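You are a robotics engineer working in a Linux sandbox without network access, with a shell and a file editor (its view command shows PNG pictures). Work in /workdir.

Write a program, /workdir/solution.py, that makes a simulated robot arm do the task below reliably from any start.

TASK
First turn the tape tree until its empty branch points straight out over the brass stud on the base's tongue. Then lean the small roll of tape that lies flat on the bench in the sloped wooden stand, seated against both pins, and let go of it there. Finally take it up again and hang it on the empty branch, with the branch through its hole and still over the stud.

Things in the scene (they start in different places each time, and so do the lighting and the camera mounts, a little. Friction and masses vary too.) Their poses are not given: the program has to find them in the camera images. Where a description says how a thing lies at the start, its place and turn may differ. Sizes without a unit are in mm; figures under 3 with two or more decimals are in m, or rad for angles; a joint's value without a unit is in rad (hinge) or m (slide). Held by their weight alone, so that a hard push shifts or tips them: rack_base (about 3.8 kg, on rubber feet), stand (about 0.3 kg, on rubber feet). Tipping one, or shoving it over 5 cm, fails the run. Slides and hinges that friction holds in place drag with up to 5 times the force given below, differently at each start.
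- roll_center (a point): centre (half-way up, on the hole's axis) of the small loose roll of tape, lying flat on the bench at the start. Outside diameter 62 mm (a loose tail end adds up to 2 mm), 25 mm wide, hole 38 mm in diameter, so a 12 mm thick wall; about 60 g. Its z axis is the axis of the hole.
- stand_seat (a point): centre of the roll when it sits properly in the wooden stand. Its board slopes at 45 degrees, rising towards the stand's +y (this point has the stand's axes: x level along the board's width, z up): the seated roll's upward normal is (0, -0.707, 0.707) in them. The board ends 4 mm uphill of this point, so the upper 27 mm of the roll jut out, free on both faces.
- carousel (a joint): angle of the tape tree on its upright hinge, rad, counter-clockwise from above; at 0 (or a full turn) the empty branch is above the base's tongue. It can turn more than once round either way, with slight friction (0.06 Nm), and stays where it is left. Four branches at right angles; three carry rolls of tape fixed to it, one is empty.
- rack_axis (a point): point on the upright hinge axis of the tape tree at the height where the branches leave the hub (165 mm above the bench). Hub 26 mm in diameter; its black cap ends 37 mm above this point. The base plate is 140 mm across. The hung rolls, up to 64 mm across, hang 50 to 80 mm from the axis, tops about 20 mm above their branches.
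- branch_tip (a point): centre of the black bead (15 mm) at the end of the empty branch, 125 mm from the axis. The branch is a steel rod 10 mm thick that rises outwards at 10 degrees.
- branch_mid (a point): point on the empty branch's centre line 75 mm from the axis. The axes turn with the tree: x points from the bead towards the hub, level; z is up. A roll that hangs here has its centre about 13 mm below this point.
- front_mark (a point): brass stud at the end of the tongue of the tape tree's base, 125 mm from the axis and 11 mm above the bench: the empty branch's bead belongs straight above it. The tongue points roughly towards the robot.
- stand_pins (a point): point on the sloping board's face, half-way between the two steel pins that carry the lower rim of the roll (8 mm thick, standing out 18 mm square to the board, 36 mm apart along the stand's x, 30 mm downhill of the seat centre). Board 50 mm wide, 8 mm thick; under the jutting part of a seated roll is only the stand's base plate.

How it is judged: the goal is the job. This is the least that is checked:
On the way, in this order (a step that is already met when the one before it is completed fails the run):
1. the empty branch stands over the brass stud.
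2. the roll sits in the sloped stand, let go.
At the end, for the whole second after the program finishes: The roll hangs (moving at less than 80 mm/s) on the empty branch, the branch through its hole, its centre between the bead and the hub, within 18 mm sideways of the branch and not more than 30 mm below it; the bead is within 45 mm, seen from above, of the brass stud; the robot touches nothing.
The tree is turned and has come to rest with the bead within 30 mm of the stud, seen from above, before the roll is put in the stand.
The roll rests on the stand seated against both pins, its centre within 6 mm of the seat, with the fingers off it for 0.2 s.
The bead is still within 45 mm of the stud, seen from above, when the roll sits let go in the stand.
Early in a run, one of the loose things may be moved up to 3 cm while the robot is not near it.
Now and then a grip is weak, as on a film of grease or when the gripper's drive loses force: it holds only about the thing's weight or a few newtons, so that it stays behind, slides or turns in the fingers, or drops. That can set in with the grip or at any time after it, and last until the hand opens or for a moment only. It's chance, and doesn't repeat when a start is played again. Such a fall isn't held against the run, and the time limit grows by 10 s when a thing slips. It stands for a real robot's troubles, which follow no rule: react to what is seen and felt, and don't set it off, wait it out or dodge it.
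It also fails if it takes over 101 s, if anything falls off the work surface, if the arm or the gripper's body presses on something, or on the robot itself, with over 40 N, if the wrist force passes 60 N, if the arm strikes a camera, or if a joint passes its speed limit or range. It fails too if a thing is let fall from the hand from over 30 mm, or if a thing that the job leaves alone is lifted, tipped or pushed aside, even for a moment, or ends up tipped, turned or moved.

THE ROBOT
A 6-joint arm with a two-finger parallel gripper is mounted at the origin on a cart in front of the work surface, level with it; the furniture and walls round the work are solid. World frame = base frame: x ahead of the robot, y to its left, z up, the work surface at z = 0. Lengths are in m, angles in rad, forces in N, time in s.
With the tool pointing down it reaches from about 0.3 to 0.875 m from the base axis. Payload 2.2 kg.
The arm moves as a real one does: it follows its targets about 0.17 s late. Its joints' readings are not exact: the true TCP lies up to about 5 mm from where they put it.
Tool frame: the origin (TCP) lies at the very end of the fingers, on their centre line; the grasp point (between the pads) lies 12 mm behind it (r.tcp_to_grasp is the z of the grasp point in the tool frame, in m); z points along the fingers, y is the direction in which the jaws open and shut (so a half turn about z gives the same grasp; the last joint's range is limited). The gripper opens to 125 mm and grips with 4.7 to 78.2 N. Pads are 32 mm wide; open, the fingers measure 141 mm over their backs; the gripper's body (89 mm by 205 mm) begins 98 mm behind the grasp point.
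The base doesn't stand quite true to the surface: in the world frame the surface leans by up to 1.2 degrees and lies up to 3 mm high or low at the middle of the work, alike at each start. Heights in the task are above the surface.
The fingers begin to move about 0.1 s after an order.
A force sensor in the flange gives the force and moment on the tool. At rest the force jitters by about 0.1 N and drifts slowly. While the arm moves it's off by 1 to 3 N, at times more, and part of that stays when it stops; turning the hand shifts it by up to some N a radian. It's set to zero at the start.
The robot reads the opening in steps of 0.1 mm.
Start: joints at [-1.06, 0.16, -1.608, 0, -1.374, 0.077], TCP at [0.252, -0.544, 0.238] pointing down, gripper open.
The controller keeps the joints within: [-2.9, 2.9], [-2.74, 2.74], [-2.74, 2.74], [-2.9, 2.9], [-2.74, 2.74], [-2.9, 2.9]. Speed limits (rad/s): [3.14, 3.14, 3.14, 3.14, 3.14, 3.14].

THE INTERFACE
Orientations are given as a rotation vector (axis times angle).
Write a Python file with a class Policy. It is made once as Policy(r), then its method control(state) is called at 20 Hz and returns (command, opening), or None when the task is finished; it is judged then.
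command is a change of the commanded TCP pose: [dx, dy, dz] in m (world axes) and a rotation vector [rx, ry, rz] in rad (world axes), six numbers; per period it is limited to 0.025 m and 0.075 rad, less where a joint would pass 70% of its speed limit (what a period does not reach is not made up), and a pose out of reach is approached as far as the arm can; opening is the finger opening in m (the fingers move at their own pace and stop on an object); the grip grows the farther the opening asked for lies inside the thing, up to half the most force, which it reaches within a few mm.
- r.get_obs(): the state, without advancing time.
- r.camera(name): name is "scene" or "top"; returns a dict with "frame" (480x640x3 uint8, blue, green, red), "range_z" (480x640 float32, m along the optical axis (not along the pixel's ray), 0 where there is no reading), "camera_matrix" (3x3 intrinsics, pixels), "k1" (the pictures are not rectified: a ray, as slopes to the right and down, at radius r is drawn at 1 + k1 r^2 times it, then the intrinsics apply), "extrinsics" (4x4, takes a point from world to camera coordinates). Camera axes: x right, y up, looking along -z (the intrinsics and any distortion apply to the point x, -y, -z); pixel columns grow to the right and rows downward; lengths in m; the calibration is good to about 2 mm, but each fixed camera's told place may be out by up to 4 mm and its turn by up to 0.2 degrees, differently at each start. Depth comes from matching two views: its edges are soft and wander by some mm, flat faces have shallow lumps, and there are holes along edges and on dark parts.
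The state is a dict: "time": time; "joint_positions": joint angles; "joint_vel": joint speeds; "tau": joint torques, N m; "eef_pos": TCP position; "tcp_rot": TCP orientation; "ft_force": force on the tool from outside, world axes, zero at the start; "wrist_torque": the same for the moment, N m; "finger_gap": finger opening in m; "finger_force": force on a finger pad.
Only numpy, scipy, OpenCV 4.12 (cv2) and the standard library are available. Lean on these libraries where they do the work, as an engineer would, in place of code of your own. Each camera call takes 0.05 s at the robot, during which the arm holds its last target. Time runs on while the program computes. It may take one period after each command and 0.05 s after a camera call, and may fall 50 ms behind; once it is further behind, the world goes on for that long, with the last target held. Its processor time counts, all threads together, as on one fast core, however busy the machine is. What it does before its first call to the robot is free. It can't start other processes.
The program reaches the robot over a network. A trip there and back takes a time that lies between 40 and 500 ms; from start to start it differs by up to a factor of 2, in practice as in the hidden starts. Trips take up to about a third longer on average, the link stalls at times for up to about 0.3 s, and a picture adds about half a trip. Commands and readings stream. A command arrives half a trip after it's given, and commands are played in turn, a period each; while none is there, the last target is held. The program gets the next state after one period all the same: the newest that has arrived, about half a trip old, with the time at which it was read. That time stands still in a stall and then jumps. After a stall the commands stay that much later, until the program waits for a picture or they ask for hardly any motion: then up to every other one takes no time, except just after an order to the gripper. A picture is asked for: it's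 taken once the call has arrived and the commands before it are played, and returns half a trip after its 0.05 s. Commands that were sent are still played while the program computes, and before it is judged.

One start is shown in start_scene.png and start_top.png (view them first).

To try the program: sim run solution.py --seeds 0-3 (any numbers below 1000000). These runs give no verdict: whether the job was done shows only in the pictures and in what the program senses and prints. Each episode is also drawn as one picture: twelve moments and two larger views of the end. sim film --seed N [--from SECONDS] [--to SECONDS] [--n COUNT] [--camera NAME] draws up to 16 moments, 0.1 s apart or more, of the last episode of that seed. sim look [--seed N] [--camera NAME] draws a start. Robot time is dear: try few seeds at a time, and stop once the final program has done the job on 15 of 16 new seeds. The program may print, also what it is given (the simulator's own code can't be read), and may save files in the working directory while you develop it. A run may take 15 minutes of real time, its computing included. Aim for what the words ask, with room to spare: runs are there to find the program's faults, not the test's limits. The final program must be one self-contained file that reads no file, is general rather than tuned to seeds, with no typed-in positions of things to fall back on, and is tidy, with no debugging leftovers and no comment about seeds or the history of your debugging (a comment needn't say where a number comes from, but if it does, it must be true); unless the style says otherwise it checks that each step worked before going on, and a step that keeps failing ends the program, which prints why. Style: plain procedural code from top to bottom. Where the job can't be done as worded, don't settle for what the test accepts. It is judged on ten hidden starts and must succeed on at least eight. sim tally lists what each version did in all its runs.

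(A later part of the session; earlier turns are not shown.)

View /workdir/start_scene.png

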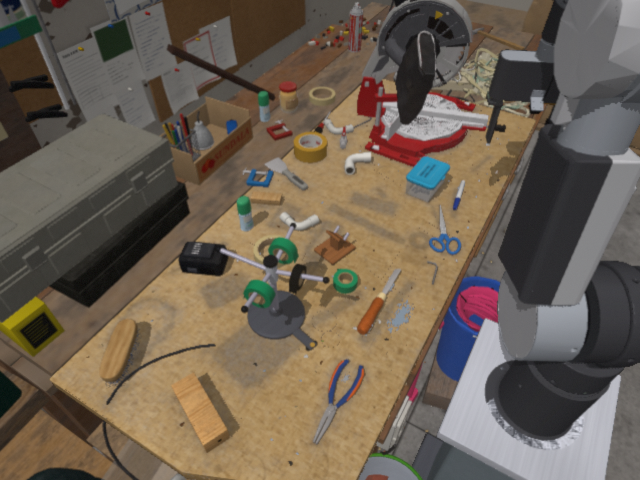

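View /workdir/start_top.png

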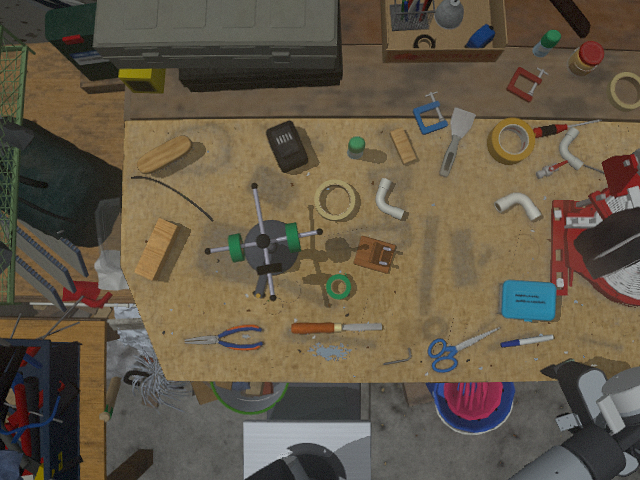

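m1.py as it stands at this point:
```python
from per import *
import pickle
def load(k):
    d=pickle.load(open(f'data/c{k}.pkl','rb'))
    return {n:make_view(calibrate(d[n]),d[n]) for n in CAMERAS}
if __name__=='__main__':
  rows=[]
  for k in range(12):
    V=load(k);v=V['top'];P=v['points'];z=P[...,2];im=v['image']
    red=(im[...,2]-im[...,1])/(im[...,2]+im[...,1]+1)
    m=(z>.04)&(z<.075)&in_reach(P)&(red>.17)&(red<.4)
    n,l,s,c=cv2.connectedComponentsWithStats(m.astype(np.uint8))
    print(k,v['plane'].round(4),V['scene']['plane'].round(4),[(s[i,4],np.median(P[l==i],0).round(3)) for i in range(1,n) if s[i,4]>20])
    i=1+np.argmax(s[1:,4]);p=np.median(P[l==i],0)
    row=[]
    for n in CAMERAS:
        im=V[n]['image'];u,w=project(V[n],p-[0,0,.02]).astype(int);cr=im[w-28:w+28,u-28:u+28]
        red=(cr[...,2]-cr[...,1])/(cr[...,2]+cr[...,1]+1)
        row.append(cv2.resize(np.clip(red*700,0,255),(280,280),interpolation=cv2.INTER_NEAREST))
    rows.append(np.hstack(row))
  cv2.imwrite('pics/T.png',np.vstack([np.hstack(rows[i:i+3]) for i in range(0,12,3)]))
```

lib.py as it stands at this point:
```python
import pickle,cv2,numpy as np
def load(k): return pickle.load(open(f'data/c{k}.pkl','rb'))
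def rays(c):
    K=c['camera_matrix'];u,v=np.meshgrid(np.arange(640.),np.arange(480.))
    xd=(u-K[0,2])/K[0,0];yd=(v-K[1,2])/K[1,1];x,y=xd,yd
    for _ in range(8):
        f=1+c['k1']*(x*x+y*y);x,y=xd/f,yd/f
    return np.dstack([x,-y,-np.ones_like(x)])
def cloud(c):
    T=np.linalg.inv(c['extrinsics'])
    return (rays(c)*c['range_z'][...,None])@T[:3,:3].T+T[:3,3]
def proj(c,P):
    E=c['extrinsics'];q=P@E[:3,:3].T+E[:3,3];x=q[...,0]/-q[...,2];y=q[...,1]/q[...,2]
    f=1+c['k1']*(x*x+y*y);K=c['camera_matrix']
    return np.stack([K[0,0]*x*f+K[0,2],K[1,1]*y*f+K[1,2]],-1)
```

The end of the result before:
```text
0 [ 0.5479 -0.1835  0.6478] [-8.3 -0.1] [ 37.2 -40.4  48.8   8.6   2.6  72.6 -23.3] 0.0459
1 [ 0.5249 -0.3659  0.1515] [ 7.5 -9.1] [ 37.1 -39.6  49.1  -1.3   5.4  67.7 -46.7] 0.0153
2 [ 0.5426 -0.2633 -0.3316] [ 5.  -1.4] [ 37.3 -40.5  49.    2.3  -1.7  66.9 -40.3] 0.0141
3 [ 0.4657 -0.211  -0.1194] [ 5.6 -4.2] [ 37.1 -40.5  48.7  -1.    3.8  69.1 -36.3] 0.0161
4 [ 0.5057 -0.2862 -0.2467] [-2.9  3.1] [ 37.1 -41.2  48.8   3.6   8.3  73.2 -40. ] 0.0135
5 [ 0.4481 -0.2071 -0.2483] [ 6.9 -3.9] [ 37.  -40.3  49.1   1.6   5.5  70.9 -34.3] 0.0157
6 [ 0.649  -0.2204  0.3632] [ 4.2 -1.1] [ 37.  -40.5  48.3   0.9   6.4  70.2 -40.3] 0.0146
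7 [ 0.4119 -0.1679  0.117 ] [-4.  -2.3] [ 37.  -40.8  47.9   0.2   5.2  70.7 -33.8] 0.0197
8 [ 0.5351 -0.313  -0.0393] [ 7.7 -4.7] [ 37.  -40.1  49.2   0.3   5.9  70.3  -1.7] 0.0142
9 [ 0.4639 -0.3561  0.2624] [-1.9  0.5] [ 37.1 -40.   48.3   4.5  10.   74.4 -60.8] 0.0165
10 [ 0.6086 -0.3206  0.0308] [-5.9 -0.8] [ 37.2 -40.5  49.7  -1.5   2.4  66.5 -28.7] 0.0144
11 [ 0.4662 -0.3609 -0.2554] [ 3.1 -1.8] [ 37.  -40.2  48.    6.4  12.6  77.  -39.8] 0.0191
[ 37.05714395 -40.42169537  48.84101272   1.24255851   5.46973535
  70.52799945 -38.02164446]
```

```bash
cd /workdir; cat >> per.py <<'E'

def coarse_tree(top):
    """Hub position and the angle of the empty branch, from the points at branch height."""
    p = top["points"]
    p = p[in_reach(p) & (p[..., 2] > 0.15) & (p[..., 2] < 0.215)][:, :2]
    cell, size = 0.004, 460
    grid = np.zeros((size, size), np.float32)
    index = (p / cell).astype(int) + size // 2
    grid[index[:, 0], index[:, 1]] = 1
    grid = cv2.GaussianBlur(cv2.dilate(grid, np.ones((2, 2))), (0, 0), 1.0)[size // 2:]
    x, y = np.mgrid[-36:37, -36:37] * cell
    best = (-np.inf,)
    for angle in np.radians(np.arange(0, 90, 6)):
        a, b = abs(x * np.cos(angle) + y * np.sin(angle)), abs(y * np.cos(angle) - x * np.sin(angle))
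        along, across = np.maximum(a, b), np.minimum(a, b)
        rod = (across < 0.006) & (along < TIP_R)
        free = (across > 0.04) | ((across > 0.015) & (along > 0.095))
        score = cv2.filter2D(grid, -1, (rod / rod.sum() - 2 * free / free.sum()).astype(np.float32))
        i, j = np.unravel_index(score.argmax(), score.shape)
        best = max(best, (score[i, j], (i - 0.5) * cell, (j - size // 2 - 0.5) * cell, angle))
    return best

def dark_spot(view, centre, radius):
    """Pixel centroid of the black knob near centre, or None if it does not stand out."""
    guess = project(view, centre)
    size = radius * view["k"][0, 0] / np.linalg.norm(centre - view["pose"][:3, 3])
    uv, index = window(view, centre, int(size + 7))
    value = view["image"][index].max(1)
    spot = guess
    for reach in (size + 4, size + 2, size + 1.5, size + 1.5):
        near = np.hypot(*(uv - spot).T) < reach
        if near.sum() < 9: return None
        black = np.percentile(value[near], 8)
        weight = np.clip((2.2 * black + 20 - value) / (0.8 * black + 15), 0, 1) * near
        spot = weight @ uv / weight.sum()
    area = weight.sum() / (np.pi * size ** 2)
    return spot,area,black
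E
cat > m3.py <<'E'
from m1 import *
import time
ims=[]
for k in range(12):
    V=load(k);t=time.time();s,x,y,a=coarse_tree(V['top']);print(k,round(s,2),round(time.time()-t,3))
    row=[]
    for n in CAMERAS:
        v=V[n];pts=lambda q:np.vstack([on_branch(q,q[2]+np.arange(4)*np.pi/2,TIP_R),[q[0],q[1],CAP_Z-.004]])
        q=np.array([x,y,a])
        for it in range(2):
            S=[dark_spot(v,p,r) for p,r in zip(pts(q),[.0075]*4+[.015])]
            uv=np.array([s[0] for s in S]);r=optimize.least_squares(lambda q:(project(v,pts(q))-uv).ravel(),q,loss='cauchy',f_scale=.4,x_scale=[.001,.001,.01]);q=r.x
        print('  ',n,q.round(4),np.hypot(*r.fun.reshape(-1,2).T).round(1),np.round([s[1] for s in S],2),np.round([s[2] for s in S]))
        if n=='top':x,y,a=q
E
python3 m3.py
```

```text
0 0.74 0.09
   top [0.5823 0.1152 1.236 ] [0.6 0.4 0.2 0.1 0.2] [0.7  0.52 0.64 0.69 1.15] [16. 13. 16. 15. 25.]
   scene [0.5747 0.1142 1.2415] [0.4 0.1 0.8 0.2 1.5] [1.11 1.08 1.27 0.72 1.15] [49. 47. 53. 51. 45.]
1 0.74 0.083
   top [0.5635 0.2064 1.1096] [0.5 0.1 0.1 0.  0.3] [0.65 0.63 0.65 0.65 1.19] [14. 14. 14. 13. 20.]
   scene [0.5683 0.2034 1.0982] [0.3 0.7 1.3 3.5 0.2] [0.62 1.47 0.5  1.59 0.9 ] [19. 17. 23. 15. 20.]
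2 0.68 0.083
   top [0.5601 0.1888 1.3224] [0.4 0.5 0.5 0.3 0.7] [0.61 0.6  0.72 0.64 1.01] [17. 19. 20. 19. 29.]
   scene [0.562  0.1916 1.3265] [0.7 0.2 0.9 4.9 1. ] [0.99 0.73 0.62 1.68 1.  ] [23. 23. 33.  6. 25.]
3 0.77 0.084
   top [0.6237 0.1833 1.0145] [0.8 0.2 0.1 0.2 0.2] [0.83 0.68 0.65 0.69 1.19] [18. 18. 17. 19. 21.]
   scene [0.6243 0.1846 1.0259] [0.5 0.1 0.2 2.8 1.3] [0.91 1.67 0.79 1.68 1.15] [44. 39. 52. 46. 43.]
4 0.67 0.086
   top [0.5969 0.2319 1.0349] [0.4 0.2 0.3 0.6 1.8] [0.48 0.44 0.74 0.6  0.91] [ 8.  8. 15. 15. 23.]
   scene [0.593  0.2338 1.0373] [0.4 0.1 0.3 3.6 0.7] [0.71 1.02 0.59 1.74 0.96] [22. 20. 31. 18. 19.]
5 0.71 0.085
   top [0.6303 0.1745 1.1597] [0.3 0.3 0.5 0.4 0.1] [0.62 0.66 0.68 0.64 0.99] [19. 17. 17. 18. 22.]
   scene [0.6327 0.1755 1.1629] [1.4 1.8 1.9 2.2 0.3] [0.66 1.32 0.59 1.13 0.9 ] [24. 18. 33. 38. 21.]
6 0.77 0.087
   top [0.5981 0.0836 0.9649] [0.2 0.  0.  0.2 0.3] [0.84 0.76 0.88 0.84 1.37] [36. 34. 39. 37. 40.]
   scene [0.601  0.0863 0.97  ] [5.1 1.5 0.9 1.  0.3] [1.5  1.78 0.94 0.64 1.21] [21. 44. 54. 54. 43.]
7 0.72 0.083
   top [0.605  0.1803 0.3545] [0.3 0.9 0.1 0.2 0.4] [0.68 0.92 0.62 0.52 1.  ] [16. 19. 15.  7. 17.]
   scene [0.6009 0.1811 0.356 ] [0.4 1.4 0.3 0.6 1.8] [0.74 1.72 0.83 0.68 1.19] [44. 41. 48. 55. 41.]
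8 0.78 0.084
   top [0.5532 0.2363 0.3925] [0.2 0.1 0.1 0.2 0.4] [0.61 0.59 0.71 0.66 0.97] [19. 16. 15. 16. 23.]
   scene [0.5572 0.2386 0.414 ] [2.4 1.  0.3 2.  0.4] [0.79 1.75 0.95 0.73 1.14] [53. 49. 58. 62. 50.]
9 0.76 0.085
   top [0.5538 0.1857 0.11  ] [0.5 0.1 0.3 0.1 0.1] [0.96 1.01 0.8  0.92 1.39] [45. 45. 43. 43. 48.]
   scene [0.5528 0.1867 0.1082] [4.  0.1 0.4 0.1 1.1] [1.88 1.31 1.08 0.89 1.19] [46. 49. 55. 62. 52.]
10 0.73 0.088
   top [0.5726 0.1725 1.1896] [0.1 0.3 0.3 0.3 0.8] [0.65 0.55 0.61 0.66 1.21] [14. 16. 16. 17. 25.]
   scene [0.5633 0.1756 1.1876] [0.3 0.5 0.4 4.1 0.8] [0.64 0.77 0.53 1.34 0.97] [23. 23. 31. 12. 25.]
11 0.75 0.084
   top [0.548  0.1324 0.4133] [0.2 0.  0.2 0.2 0.2] [0.67 0.6  0.68 0.63 1.12] [13. 15. 15. 15. 22.]
   scene [0.552  0.131  0.4119] [5.7 0.2 0.5 1.3 0.1] [1.84 1.05 0.6  0.57 0.89] [ 8. 18. 21. 36. 17.]
```

```bash
cd /workdir; cp per.py proto.py; cat >> proto.py <<'E'

import pickle
SL=Rotation.from_rotvec([np.pi/4,0,0]).as_matrix()
def tool(yw,lean):
    return Rotation.from_euler('ZYX',[yw,-lean,np.pi])
LOG=[];PICS={}
def step(a,pose):
    R=Rotation.from_matrix(a['B'][:3,:3])*tool(*pose[3:]);p=a['B'][:3,:3]@pose[:3]+a['B'][:3,3]-R.apply([0,0,-.0115])
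    c=np.r_[p-a['p'],(R*a['R'].inv()).as_rotvec()];a['p'],a['R'],a['pose']=p,R,pose
    yield c,a['open']
    LOG.append(dict(a['s'],cp=p,cr=R.as_rotvec(),op=a['open']))
def hold(a,n):
    for _ in range(n): yield from step(a,a['pose'])
def move(a,goal,v=.3,w=1.2,settle=10):
    s=a['pose'];d=np.array(goal)-s;n=int(max(np.linalg.norm(d[:3])/v,abs(d[3:]).max()/w,.2)*1.5*20)+1
    for t in np.arange(1,n+1)/n: yield from step(a,s+d*t*t*(3-2*t))
    yield from hold(a,settle)
    print('t %.1f'%a['s']['time'],((a['s']['eef_pos']-a['p'])*1e3).round(1),a['s']['joint_positions'].round(2),a['s']['ft_force'].round(1),a['s']['finger_gap'],a['s']['finger_force'])
def snap(r,a,name):
    PICS[name]={n:r.camera(n) for n in CAMERAS};PICS[name]['pose']=a.get('pose');PICS[name]['s']=a['s']
def job(r,a):
    snap(r,a,'start');C={n:calibrate(PICS['start'][n]) for n in CAMERAS};V={n:make_view(C[n],PICS['start'][n]) for n in CAMERAS}
    a['B']=bench_frame((C['top']['plane']+C['scene']['plane'])/2)
    s=a['s'];a['p']=s['eef_pos'];a['R']=Rotation.from_rotvec(s['tcp_rot']);a['open']=.04
    a['pose']=np.r_[a['p']+[0,0,.016],a['R'].as_euler('ZYX')[0],0]
    ax=np.array([.5823,.1152]);ang=1.236+np.pi/2-2*np.pi;v=V['top']
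    im=v['image'];g=(im[...,1]-im[...,2]>40)&(v['points'][...,2]<.04)&in_reach(v['points'])&(v['points'][...,0]<.7)
    roll=np.mean(v['points'][g],0);print(roll)
    ang=ang%(2*np.pi);goal=np.radians(170);ang-=np.pi/2*0
    P=lambda an,dz=0:np.r_[on_branch(ax,an,TIP_R)+[0,0,dz],an-np.pi,0]
    yield from move(a,P(ang,.07));yield from move(a,P(ang,-.003),.1)
    for t in np.linspace(ang,goal+.1,30):yield from step(a,P(t,-.003))
    yield from hold(a,10);snap(r,a,'turned')
    yield from move(a,P(goal+.1,.08),.15);snap(r,a,'above')
    a['open']=.088
    yield from move(a,[roll[0],roll[1]-.02,.26,1.57,.0]);yield from move(a,[roll[0],roll[1],.07,1.57,0]);snap(r,a,'prepick')
    yield from move(a,[roll[0],roll[1],.019,1.57,0],.08);a['open']=.05;yield from hold(a,20)
    yield from move(a,[roll[0],roll[1],.12,1.57,0],.2)
    y=.6478+np.pi/2;S=np.array([.5479,-.1835,.070]);n=yaw(.6478)@SL[:,2];u=yaw(.6478)@SL[:,1]
    G=lambda off,l:np.r_[S+off+.0065*n*(l>0),y,l]
    yield from move(a,G(.03*UP+.01*n,np.pi/4));snap(r,a,'preplace')
    yield from move(a,G(.004*UP,np.pi/4),.04);snap(r,a,'placed');a['open']=.088;yield from hold(a,15)
    yield from move(a,G(.06*n,np.pi/4),.1);snap(r,a,'released')
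    yield from move(a,G(.07*UP,0));yield from move(a,G(0,0),.08);a['open']=.05;yield from hold(a,20);snap(r,a,'regrip')
    yield from move(a,G(.12*UP,0),.15)
    H=lambda rr:np.r_[on_branch(ax,goal,rr),goal-np.pi,np.radians(35)]
    yield from move(a,np.r_[.4,-.1,.2,1,.3],settle=0);yield from move(a,H(.165));snap(r,a,'prehang')
    yield from move(a,H(.078),.06);yield from move(a,H(.078)-[0,0,.011,0,0],.04);a['open']=.088;yield from hold(a,15)
    yield from move(a,H(.078)+[-.05,0,.07,0,0],.1);snap(r,a,'hung')
    pickle.dump((LOG,PICS),open('/workdir/proto.pkl','wb'))
class Policy:
    def __init__(s,r): s.a={};s.g=job(r,s.a)
    def control(s,st): s.a['s']=st;return next(s.g,None)
E
time sim run proto.py --seeds 0; ls pics
```

```text
seed 0: ran (43.69 s, 0.07 s of it while the program computed)
  peaks (forces smoothed over 0.04 s; joint_speed as a share of its limit): {'wrist_N': 34.2, 'joint_speed': 0.7}
  printed:
    [ 0.41853198 -0.1855876   0.00843039]
    t 4.5 [-0.6 -1.7  4.1] [ 0.43 -0.15 -1.9  -0.01 -1.37  0.77] [-5.1 -1.5 -0.7] 0.04 0.0
    t 6.1 [-0.4 -0.8  4.5] [ 0.43 -0.09 -1.99 -0.01 -1.23  0.77] [-5.  -0.5 -0.1] 0.04 0.0
    t 9.8 [-0.7 -1.7  3.4] [ 0.37 -0.19 -1.92 -0.01 -1.39  0.45] [-6.4 -2.7 -0.3] 0.04 0.0
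    t 12.8 [-0.6 -0.8  4.3] [-0.37 -0.2  -1.94  0.01 -1.39 -1.94] [ -5.1 -10.8  -0.5] 0.08800000000000001 0.0
    t 14.3 [ 0.2 -1.7  5.2] [-0.33 -0.03 -2.15  0.01 -1.   -1.91] [ -5.5 -11.3  -0.1] 0.08800000000000001 0.0
    t 16.1 [-0.3 -1.4  4.4] [-0.33  0.06 -2.18  0.01 -0.89 -1.91] [ -5.1 -11.   -0.5] 0.08800000000000001 0.0
    t 18.4 [-0.9 -0.6  3. ] [-0.33 -0.1  -2.12  0.01 -1.11 -1.91] [ -5.2 -11.6  -0.1] 0.05 0.0
    t 19.9 [-0.9 -2.4  2.8] [-0.47  0.9  -1.02  0.34 -1.93 -2.69] [ -2.1 -11.2  -2.8] 0.05 0.0
    t 22.1 [-0.4 -1.3  4.2] [-0.47  0.92 -1.05  0.34 -1.88 -2.71] [ -2.5 -10.7  -3. ] 0.05 0.0
    t 24.7 [-0.8 -1.1  3.5] [-0.49  0.98 -0.87  0.34 -2.   -2.68] [ -3.4 -10.9  -3.6] 0.08800000000000001 0.0
    t 26.6 [-0.9 -1.9  4.3] [-0.25  0.17 -1.8   0.01 -1.16 -2.47] [ -1.3 -12.9  -0.2] 0.08800000000000001 0.0
    t 28.4 [-0.4 -1.5  4.8] [-0.25  0.25 -1.84  0.01 -1.03 -2.47] [ -1.5 -12.3   0.4] 0.08800000000000001 0.0
    t 31.6 [-0.7 -0.8  2.9] [-0.25  0.13 -1.75  0.01 -1.25 -2.47] [ -1.7 -12.9  -0.3] 0.05 0.0
    t 33.1 [ 20.3 -14.8   4.9] [-0.4  -0.24 -2.08  0.27 -1.3  -1.66] [-6.6 -8.2 -2.4] 0.05 0.0
    t 35.1 [ -6.1 -40.4   3.5] [ 0.65 -0.87 -2.64 -0.42 -0.96  0.81] [-4.9 -2.7 -3.2] 0.05 0.0
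    t 38.3 [ -6.9 -40.9   3.6] [ 0.44 -0.55 -2.5  -0.38 -0.72  0.66] [-27.5  -3.6  14.8] 0.05 10.876839441425545
    t 39.2 [ -5.5 -40.3   3.2] [ 0.44 -0.53 -2.51 -0.4  -0.68  0.68] [-6.1 -1.8 -2.7] 0.05 0.0
    t 41.9 [ -5.9 -40.6   2.2] [ 0.53 -0.79 -2.49 -0.35 -0.97  0.65] [-5.2 -2.7 -3.1] 0.08800000000000001 0.0
seed 0 drawn, picture: /workdir/pics/film_13_0.png
1 run
S.png
T.png
film_13_0.png
look_1.png

real	0m48.446s
user	0m0.033s
sys	0m0.009s
```

View /workdir/pics/film_13_0.png

```bash
cd /workdir; cat > v2.py <<'E'
import pickle,cv2,numpy as np
L,P=pickle.load(open('proto.pkl','rb'))
r=[np.hstack([P[k][n]['frame'] for n in('top','scene')]) for k in ['turned','prepick','preplace','regrip']]
cv2.imwrite('pics/T.png',np.vstack(r))
E
python3 v2.py
```

View /workdir/pics/T.png

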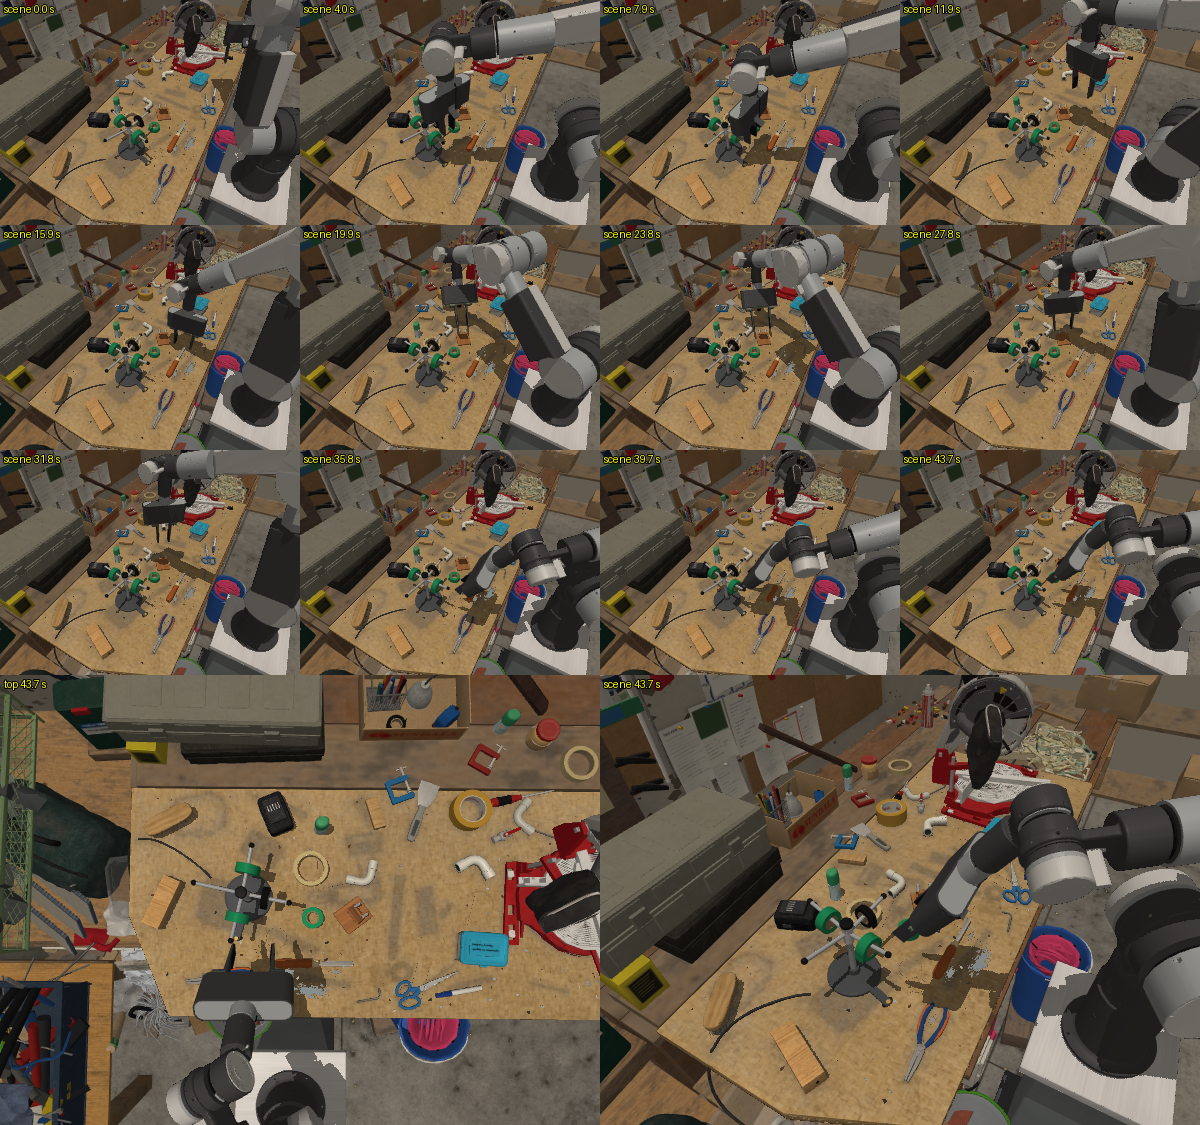

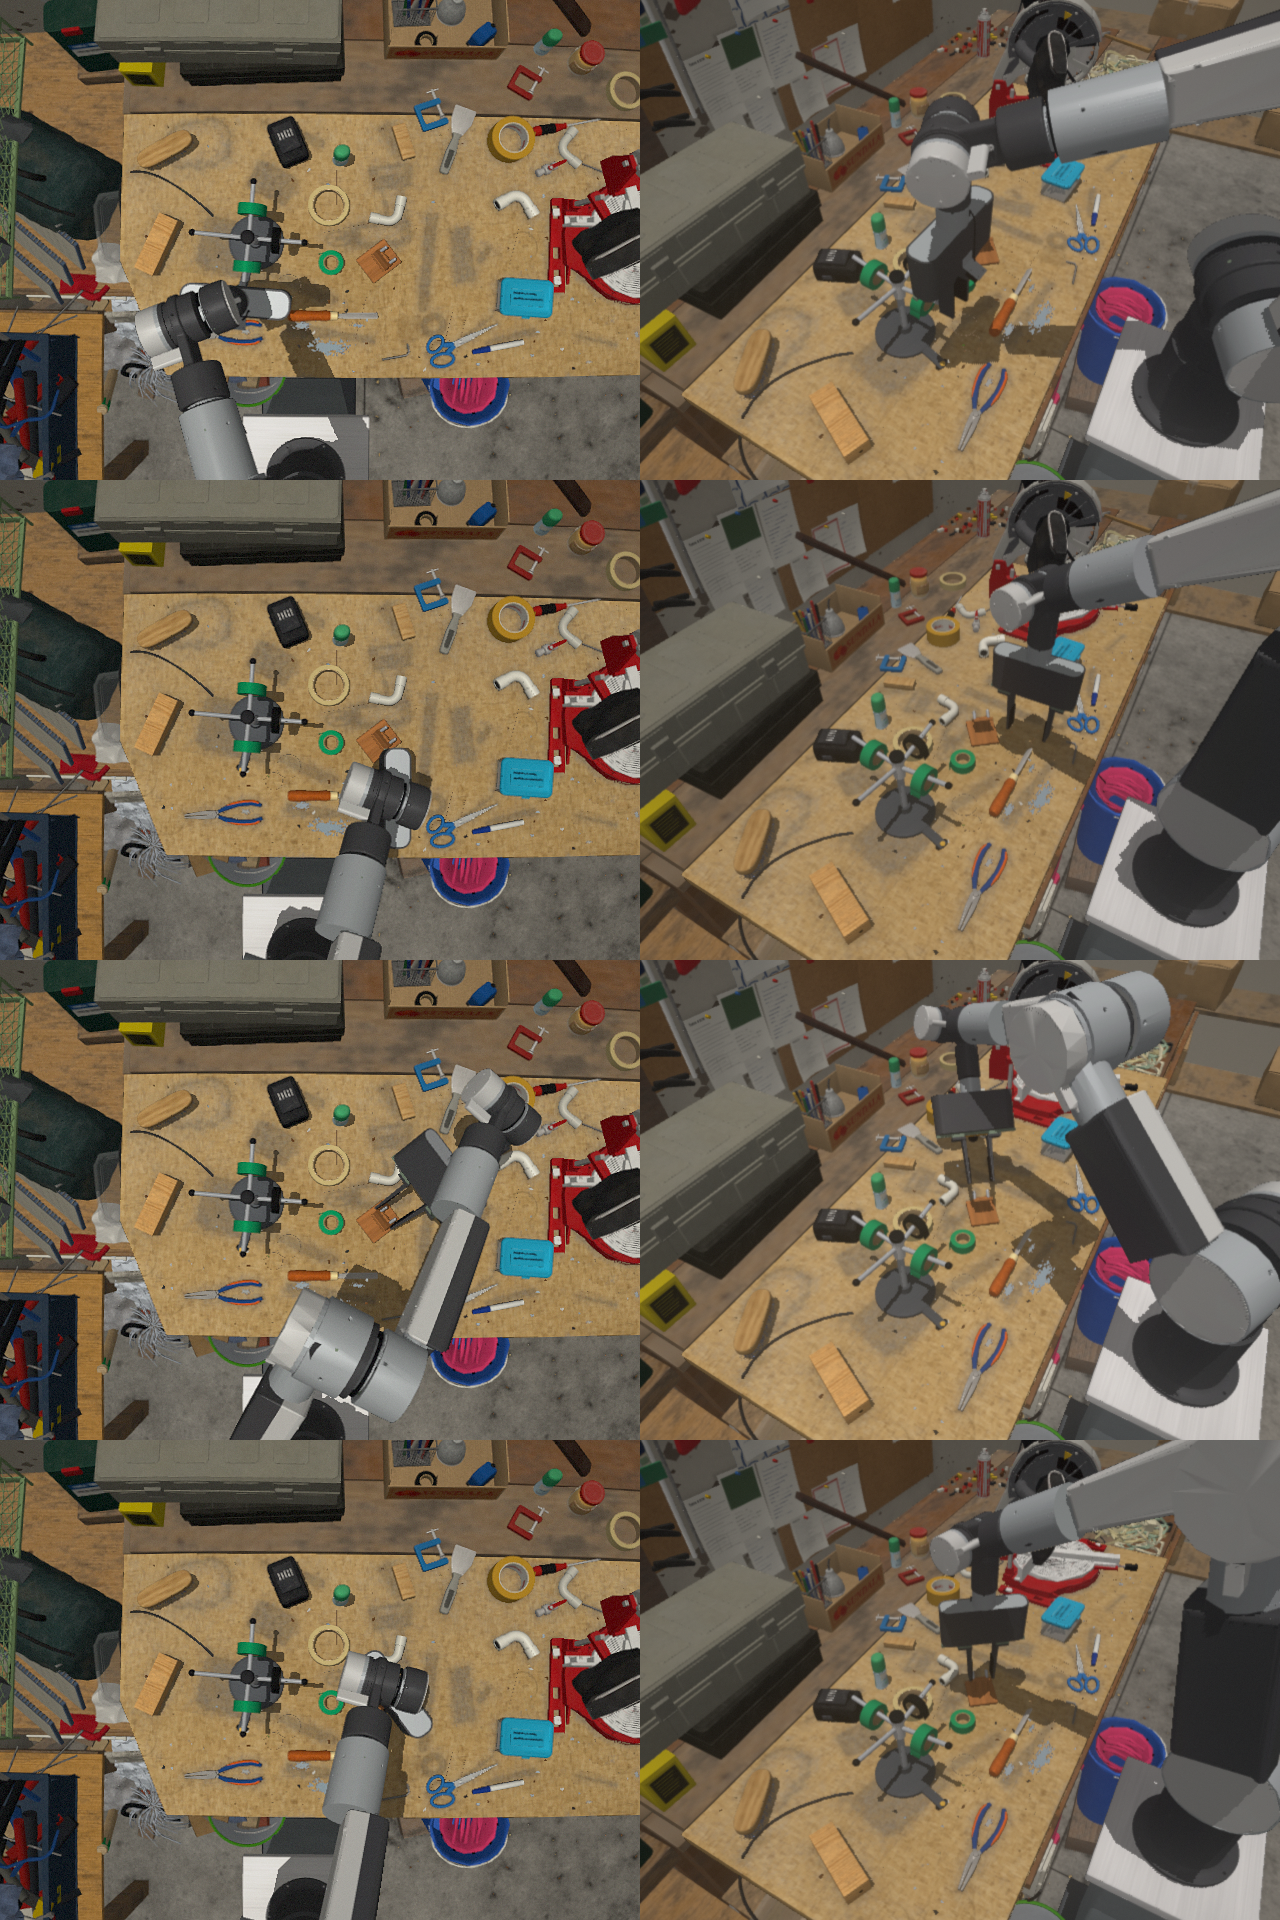

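```bash
cd /workdir; cat > kin.py <<'E'
import pickle,numpy as np
from scipy.spatial.transform import Rotation as Ro
from scipy import optimize
def fk(q,g,sg=(1,1,-1,1,-1,1),all=False):
    q=np.atleast_2d(q)*sg;R=Ro.identity(len(q));p=np.zeros((len(q),3));pts=[]
    offs=[[0,0,0],[g[0],0,g[1]],[g[2],g[3],g[4]],[g[5],0,g[6]],[0,0,0],[g[7],g[8],0]]
    for i,ax in enumerate('zyyzyz'):
        p=p+R.apply(offs[i]);pts.append(p);R=R*Ro.from_euler(ax,q[:,i:i+1])
    p=p+R.apply([0,0,g[9]])
    return (p,R,pts) if all else (p,R)
if __name__=='__main__':
    L,P=pickle.load(open('proto.pkl','rb'))
    q=np.array([l['joint_positions'] for l in L]);p=np.array([l['eef_pos'] for l in L]);R=Ro.from_rotvec([l['tcp_rot'] for l in L])
    import itertools
    for s4,s6 in itertools.product([1,-1],[1,-1]):
        sg=(1,1,-1,s4,-1,s6)
        D=(fk(q,np.zeros(10),sg)[1].inv()*R);print(sg,D.mean().as_rotvec().round(3),(D*D.mean().inv()).magnitude().max())
        r=optimize.least_squares(lambda g:(fk(q,g,sg)[0]-p).ravel(),np.zeros(10));print(r.x.round(4),abs(r.fun).max())
    for l in L[:12]+L[60:100:2]+L[310:345]:print(round(l['time'],2),((l['eef_pos']-l['cp'])*1e3).round(1),abs(l['joint_vel']).max().round(3),l['ft_force'].round(1),l['op'],l['finger_gap'])
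E
python3 kin.py
```

```text
(1, 1, -1, 1, -1, 1) [ 0.    -0.     3.142] 1.3811943936008298e-15
[ 0.      0.3396  0.      0.0159  0.4041 -0.      0.5444  0.     -0.0618
  0.3934] 6.054184931159057e-16
(1, 1, -1, 1, -1, -1) [-0.    -0.    -1.732] 3.1032308811122102
[ 0.      0.3396  0.      0.0159  0.4041 -0.      0.5444  0.     -0.0618
  0.3934] 4.996003610813204e-16
(1, 1, -1, -1, -1, 1) [-0.204 -0.243  3.015] 0.7275532486614142
[ 0.0349 -0.1511 -0.0426 -0.179  -0.0391 -0.2843  0.416  -0.0198  0.1408
 -0.2294] 0.11501447847624896
(1, 1, -1, -1, -1, -1) [-0.     0.28  -1.881] 3.1141452990068643
[ 0.0349 -0.1511 -0.0426 -0.179  -0.0391 -0.2843  0.416  -0.0198  0.1408
 -0.2294] 0.11501447848184948
0.35 [ 3.  -0.5 -0.3] 0.004 [-0.1  0.   0.1] 0.04 0.125
0.4 [ 2.6 -1.6 -0.3] 0.003 [-0.2 -0.2  0.2] 0.04 0.125
0.46 [ 2.1 -3.7 -0.3] 0.075 [ 0.4 -0.6 -0.3] 0.04 0.125
0.5 [ 1.  -6.5  0.3] 0.117 [ 0.5 -0.5 -0.9] 0.04 0.124
0.55 [-1.  -9.7  1.7] 0.127 [-0.9 -0.4 -0.6] 0.04 0.11570000000000001
0.6 [ -2.7 -13.    2.8] 0.126 [-0.8 -0.8 -0.1] 0.04 0.1038
0.65 [ -4.  -16.    3.3] 0.117 [0.1 0.4 0.3] 0.04 0.0907
0.69 [ -5.9 -19.6   3.5] 0.128 [-1.1 -0.1 -0.2] 0.04 0.0794
0.72 [ -7.9 -24.2   3.5] 0.131 [-1.3 -0.6 -0.5] 0.04 0.0726
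0.81 [ -8.4 -24.9   3.7] 0.159 [-1.  -1.  -0.3] 0.04 0.048400000000000006
0.86 [ -9.2 -27.8   3.7] 0.156 [ 0.1 -1.2 -0.2] 0.04 0.0429
0.9 [-10.3 -32.2   3.8] 0.164 [-0.6 -0.7 -0.3] 0.04 0.0412
3.36 [-16.9 -51.4   3.9] 0.455 [-4.8 -1.8 -0.8] 0.04 0.04
3.46 [-15.7 -46.6   4. ] 0.397 [-4.5 -0.   0.3] 0.04 0.04
3.56 [-14.3 -41.4   4. ] 0.345 [-4.  -2.2 -0.7] 0.04 0.04
3.65 [-13.1 -37.    4. ] 0.298 [-5.4 -0.5 -0.8] 0.04 0.04
3.76 [-10.6 -29.7   4.1] 0.239 [-4.4 -1.   0.4] 0.04 0.04
3.85 [ -8.3 -24.3   4. ] 0.197 [-4.4 -1.   0.1] 0.04 0.04
3.96 [ -5.6 -16.5   3.8] 0.146 [-5.1 -0.4 -0.3] 0.04 0.04
4.05 [ -3.4 -10.1   3.8] 0.106 [-4.9 -0.7 -0.5] 0.04 0.04
4.15 [-1.8 -5.2  3.8] 0.057 [-5.1 -0.6 -0.3] 0.04 0.04
4.25 [-1.1 -3.   3.9] 0.023 [-4.6 -1.2  0. ] 0.04 0.04
4.35 [-0.8 -2.2  4. ] 0.008 [-5.2 -1.5 -0.7] 0.04 0.04
4.45 [-0.6 -1.8  4.1] 0.007 [-5.1 -1.1 -0.9] 0.04 0.04
4.56 [-0.5 -1.7  4.6] 0.004 [-4.9 -1.  -0.6] 0.04 0.04
4.65 [-0.6 -1.5  7.8] 0.003 [-5.1 -1.1 -0.6] 0.04 0.04
4.75 [-0.4 -1.3 13.6] 0.019 [-5.4 -1.8 -0. ] 0.04 0.04
4.85 [ 0.8 -0.7 20.9] 0.07 [-4.8 -1.7  0.1] 0.04 0.04
4.94 [ 0.7 -0.6 26.3] 0.094 [-4.7 -0.7  0.8] 0.04 0.04
5.06 [-0.2 -1.  27.6] 0.147 [-4.9 -1.6 -0.5] 0.04 0.04
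5.15 [-0.5 -1.1 29.7] 0.164 [-6.7 -1.5 -0.6] 0.04 0.04
5.26 [-0.7 -1.1 28.7] 0.185 [-4.9 -1.8  0.4] 0.04 0.04
16.93 [-0.5 -1.2  4.1] 0.002 [ -5.1 -11.2   0. ] 0.05 0.05
16.98 [-0.5 -1.2  4.1] 0.003 [ -5.3 -11.2  -0.2] 0.05 0.05
17.02 [-0.5 -1.2  4.1] 0.003 [ -5.1 -10.9  -0.2] 0.05 0.05
17.07 [-0.5 -1.2  4.1] 0.003 [ -5.4 -10.7  -0.2] 0.05 0.05
17.12 [-0.5 -1.2  4.1] 0.002 [ -5.2 -11.3  -0.1] 0.05 0.05
17.18 [-0.5 -1.2  2.9] 0.004 [ -5.2 -11.   -0.1] 0.05 0.05
17.22 [-0.4 -1.2 -0.3] 0.004 [ -5.2 -11.1  -0.2] 0.05 0.05
17.27 [-0.4 -1.2 -5.3] 0.002 [ -5.2 -10.9  -0.3] 0.05 0.05
17.32 [ -0.3  -1.2 -11.7] 0.005 [ -5.3 -11.2  -0.6] 0.05 0.05
17.38 [ -0.4  -1.2 -19. ] 0.072 [ -4.5 -11.8  -1.4] 0.05 0.05
17.43 [ -1.6  -0.7 -25.6] 0.158 [ -5.4 -11.8  -2.1] 0.05 0.05
17.47 [ -2.2  -0.4 -32.7] 0.191 [ -4.8 -11.9  -2. ] 0.05 0.05
17.53 [ -2.9  -0.1 -35.9] 0.265 [ -5.4 -10.6  -3.6] 0.05 0.05
17.57 [ -2.3  -0.2 -39.7] 0.291 [ -5.9 -10.3  -2.5] 0.05 0.05
17.62 [ -1.4  -0.4 -42.3] 0.321 [ -4.7 -10.5  -1.4] 0.05 0.05
17.68 [ -0.3  -0.7 -41. ] 0.356 [ -5.6 -10.3  -0.9] 0.05 0.05
17.73 [  0.   -0.7 -38.5] 0.384 [ -5.9 -11.   -0.9] 0.05 0.05
17.77 [  0.1  -0.6 -39. ] 0.386 [ -5.8 -11.4  -1.4] 0.05 0.05
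17.83 [  0.3  -0.6 -32.2] 0.374 [ -4.8 -10.8  -0.3] 0.05 0.05
17.88 [  0.5  -0.6 -26.8] 0.351 [ -4.5 -10.7  -0.4] 0.05 0.05
17.93 [  0.6  -0.5 -21.2] 0.329 [ -5.  -10.5   0.4] 0.05 0.05
17.98 [  0.7  -0.6 -13.9] 0.282 [ -6.  -10.6   0.9] 0.05 0.05
18.03 [ 0.8 -0.8 -6.9] 0.214 [ -5.5 -11.3   0.9] 0.05 0.05
18.07 [ 0.8 -0.9 -3.2] 0.16 [ -5.  -10.6   0.7] 0.05 0.05
18.12 [ 0.7 -0.9 -0.3] 0.109 [ -5.  -11.2   0.1] 0.05 0.05
18.17 [ 0.3 -0.8  1.1] 0.078 [ -4.9 -11.2  -0.5] 0.05 0.05
18.23 [-0.5 -0.6  2. ] 0.041 [ -5.7 -12.2  -0.6] 0.05 0.05
18.27 [-0.7 -0.5  2.2] 0.035 [ -5.4 -11.4  -0.9] 0.05 0.05
18.32 [-0.9 -0.5  2.5] 0.017 [ -5.  -12.   -0.6] 0.05 0.05
18.38 [-0.9 -0.6  2.8] 0.011 [ -4.6 -11.2  -0.4] 0.05 0.05
18.43 [-0.9 -0.6  3. ] 0.008 [ -5.2 -11.6  -0.1] 0.05 0.05
18.48 [-1.8 -0.7  3.3] 0.005 [ -4.8 -11.7  -0.4] 0.05 0.05
18.52 [-4.5 -0.8  3.6] 0.007 [ -5.  -11.8   0. ] 0.05 0.05
18.57 [-8.9 -0.9  4. ] 0.012 [ -5.  -11.3  -0. ] 0.05 0.05
18.62 [-14.8  -1.2   4.6] 0.161 [ -6.1 -10.8  -1.5] 0.05 0.05
```

```bash
cd /workdir; cat > ik.py <<'E'
from kin import *
g=[0,.3396,0,.0159,.4041,0,.5444,0,-.0618,.3934]
def ik(p,yw,lean):
    R=Ro.from_euler('ZYX',[yw,-lean,np.pi]);p=np.array(p)+R.apply([0,0,.0115]);az=np.arctan2(p[1],p[0])
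    def f(q):
        a,b=fk(q,g);return np.r_[a[0]-p,.3*((b*Ro.from_euler('z',np.pi))*R.inv()).as_rotvec()[0]]
    r=optimize.least_squares(f,[az,.2,-1.7,0,-1.2,az-yw]);return r.x.round(2),round(abs(r.fun).max(),4)
if __name__=='__main__':
  d=np.radians
  for p in [(.65,-.22,.08),(.65,-.37,.08),(.41,-.37,.08),(.41,-.16,.08)]:
    for y in(55,110,130):
        for l in(45,25,0,-20): print(p,y,l,*ik(p,d(y),d(l)))
  for p in[(.38,.08,.19),(.38,.22,.19)]:
    for y in(-15,35):
        for l in(0,15,25):print(p,y,l,*ik(p,d(y),d(l)))
    print(*ik(np.array(p)-[0,.08,0],d(90),d(45)))
E
python3 ik.py
```

```bash
cd /workdir; cat > v2.py <<'E'
import pickle,cv2,numpy as np
from lib import proj
L,P=pickle.load(open('proto.pkl','rb'))
r=[]
for k in ['turned','preplace','released','prehang']:
  row=[]
  for n in('top','scene'):
    c=P[k][n];u,v=proj(c,P[k]['pose'][:3]+[0,0,.03]).astype(int);row.append(cv2.resize(c['frame'][v-70:v+60,u-80:u+80],None,fx=4,fy=4,interpolation=cv2.INTER_CUBIC))
  r.append(np.hstack(row))
cv2.imwrite('pics/T.png',np.vstack(r))
E
python3 v2.py
```

View /workdir/pics/T.png

```text
(0.65, -0.22, 0.08) 55 45 [-0.69  0.59 -1.54  0.84 -1.24 -2.03] 0.0
(0.65, -0.22, 0.08) 55 25 [-0.5   0.48 -1.56  0.49 -1.1  -1.69] 0.0
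(0.65, -0.22, 0.08) 55 0 [-0.26  0.5  -1.52  0.   -1.13 -1.22] 0.0
(0.65, -0.22, 0.08) 55 -20 [-0.1   0.63 -1.41 -0.31 -1.3  -0.94] 0.0
(0.65, -0.22, 0.08) 110 45 [-0.52  1.11 -0.72  0.5  -1.92 -2.42] 0.0
(0.65, -0.22, 0.08) 110 25 [-0.43  0.79 -1.11  0.31 -1.55 -2.41] 0.0
(0.65, -0.22, 0.08) 110 0 [-0.26  0.5  -1.52  0.   -1.13 -2.18] 0.0
(0.65, -0.22, 0.08) 110 -20 [-0.09  0.36 -1.79 -0.41 -0.88 -1.76] 0.0
(0.65, -0.22, 0.08) 130 45 [-0.43  1.31 -0.4   0.37 -2.14 -2.62] 0.0
(0.65, -0.22, 0.08) 130 25 [-0.37  0.88 -0.99  0.2  -1.66 -2.66] 0.0
(0.65, -0.22, 0.08) 130 0 [-0.26  0.5  -1.52  0.   -1.13 -2.53] 0.0
(0.65, -0.22, 0.08) 130 -20 [-0.14  0.29 -1.88 -0.35 -0.74 -2.18] 0.0
(0.65, -0.37, 0.08) 55 45 [-0.84  0.82 -1.19  0.77 -1.42 -2.03] 0.0
(0.65, -0.37, 0.08) 55 25 [-0.68  0.68 -1.27  0.46 -1.26 -1.8 ] 0.0
(0.65, -0.37, 0.08) 55 0 [-0.46  0.64 -1.31  0.   -1.19 -1.42] 0.0
(0.65, -0.37, 0.08) 55 -20 [-0.29  0.72 -1.28 -0.35 -1.28 -1.13] 0.0
(0.65, -0.37, 0.08) 110 45 [-0.66  1.55  0.06  0.51 -2.25 -2.37] 0.0071
(0.65, -0.37, 0.08) 110 25 [-0.59  1.03 -0.74  0.26 -1.73 -2.51] 0.0
(0.65, -0.37, 0.08) 110 0 [-0.46  0.64 -1.31  0.   -1.19 -2.38] 0.0
(0.65, -0.37, 0.08) 110 -20 [-0.32  0.45 -1.67 -0.37 -0.83 -2.02] 0.0
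(0.65, -0.37, 0.08) 130 45 [-0.57  1.54  0.03  0.3  -2.28 -2.71] 0.0228
(0.65, -0.37, 0.08) 130 25 [-0.53  1.12 -0.61  0.15 -1.83 -2.79] 0.0
(0.65, -0.37, 0.08) 130 0 [-0.46  0.64 -1.31  0.   -1.19 -2.73] 0.0
(0.65, -0.37, 0.08) 130 -20 [-0.37  0.39 -1.73 -0.25 -0.72 -2.48] 0.0
(0.41, -0.37, 0.08) 55 45 [-1.11  0.55 -1.61  0.67 -1.46 -2.32] 0.0
(0.41, -0.37, 0.08) 55 25 [-0.94  0.34 -1.76  0.44 -1.23 -2.09] 0.0
(0.41, -0.37, 0.08) 55 0 [-0.65  0.2  -1.9  -0.   -1.04 -1.61] 0.0
(0.41, -0.37, 0.08) 55 -20 [-0.42  0.23 -1.96 -0.4  -1.06 -1.17] 0.0
(0.41, -0.37, 0.08) 110 45 [-0.84  0.89 -1.12  0.28 -1.87 -2.78] 0.0
(0.41, -0.37, 0.08) 110 25 [-0.78  0.56 -1.47  0.18 -1.5  -2.75] 0.0
(0.41, -0.37, 0.08) 110 0 [-0.65  0.2  -1.9  -0.   -1.04 -2.57] 0.0
(0.41, -0.37, 0.08) 110 -20 [-0.5  -0.03 -2.23 -0.36 -0.7  -2.17] 0.0
(0.41, -0.37, 0.08) 130 45 [-0.72  0.94 -1.06  0.11 -1.93 -3.  ] 0.0
(0.41, -0.37, 0.08) 130 25 [-0.7   0.59 -1.44  0.07 -1.54 -2.99] 0.0
(0.41, -0.37, 0.08) 130 0 [-0.65  0.2  -1.9   0.   -1.04 -2.92] 0.0
(0.41, -0.37, 0.08) 130 -20 [-0.58 -0.08 -2.26 -0.17 -0.63 -2.74] 0.0
(0.41, -0.16, 0.08) 55 45 [-0.92  0.18 -2.1   0.78 -1.27 -2.28] 0.0
(0.41, -0.16, 0.08) 55 25 [-0.66 -0.03 -2.17  0.5  -1.08 -1.87] 0.0
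(0.41, -0.16, 0.08) 55 0 [-0.27 -0.07 -2.18  0.   -1.03 -1.23] 0.0
(0.41, -0.16, 0.08) 55 -20 [-0.02  0.08 -2.11 -0.31 -1.16 -0.82] 0.0
(0.41, -0.16, 0.08) 110 45 [-0.63  0.57 -1.61  0.41 -1.65 -2.66] 0.0
(0.41, -0.16, 0.08) 110 25 [-0.51  0.27 -1.86  0.29 -1.36 -2.54] 0.0
(0.41, -0.16, 0.08) 110 0 [-0.27 -0.07 -2.18  0.   -1.03 -2.19] 0.0
(0.41, -0.16, 0.08) 110 -20 [ 0.01 -0.23 -2.42 -0.43 -0.88 -1.65] 0.0
(0.41, -0.16, 0.08) 130 45 [-0.5   0.64 -1.51  0.27 -1.73 -2.83] 0.0
(0.41, -0.16, 0.08) 130 25 [-0.43  0.32 -1.8   0.19 -1.42 -2.76] 0.0
(0.41, -0.16, 0.08) 130 0 [-0.27 -0.07 -2.18  0.   -1.03 -2.54] 0.0
(0.41, -0.16, 0.08) 130 -20 [-0.06 -0.35 -2.5  -0.36 -0.78 -2.09] 0.0
(0.38, 0.08, 0.19) -15 0 [ 0.33 -0.35 -2.19 -0.   -1.3   0.59] 0.0
(0.38, 0.08, 0.19) -15 15 [ 0.5  -0.61 -2.41 -0.2  -1.16  0.83] 0.0
(0.38, 0.08, 0.19) -15 25 [ 0.66 -0.79 -2.56 -0.38 -1.12  1.05] 0.0
(0.38, 0.08, 0.19) 35 0 [ 0.33 -0.35 -2.19 -0.   -1.3  -0.28] 0.0
(0.38, 0.08, 0.19) 35 15 [ 0.23 -0.63 -2.39  0.11 -1.14 -0.41] 0.0
(0.38, 0.08, 0.19) 35 25 [ 0.13 -0.82 -2.51  0.23 -1.07 -0.55] 0.0
[-0.55 -0.   -2.05  0.65 -1.57 -2.28] 0.0
(0.38, 0.22, 0.19) -15 0 [ 0.63 -0.21 -2.08 -0.   -1.27  0.89] 0.0
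(0.38, 0.22, 0.19) -15 15 [ 0.83 -0.38 -2.27 -0.26 -1.14  1.19] 0.0
(0.38, 0.22, 0.19) -15 25 [ 0.98 -0.45 -2.39 -0.46 -1.1   1.43] 0.0
(0.38, 0.22, 0.19) 35 0 [ 0.63 -0.21 -2.08  0.   -1.27  0.02] 0.0
(0.38, 0.22, 0.19) 35 15 [ 0.63 -0.49 -2.31 -0.01 -1.05  0.03] 0.0
(0.38, 0.22, 0.19) 35 25 [ 0.64 -0.69 -2.48 -0.02 -0.92  0.04] 0.0
[-0.26 -0.17 -2.2   0.76 -1.42 -2.07] 0.0
```

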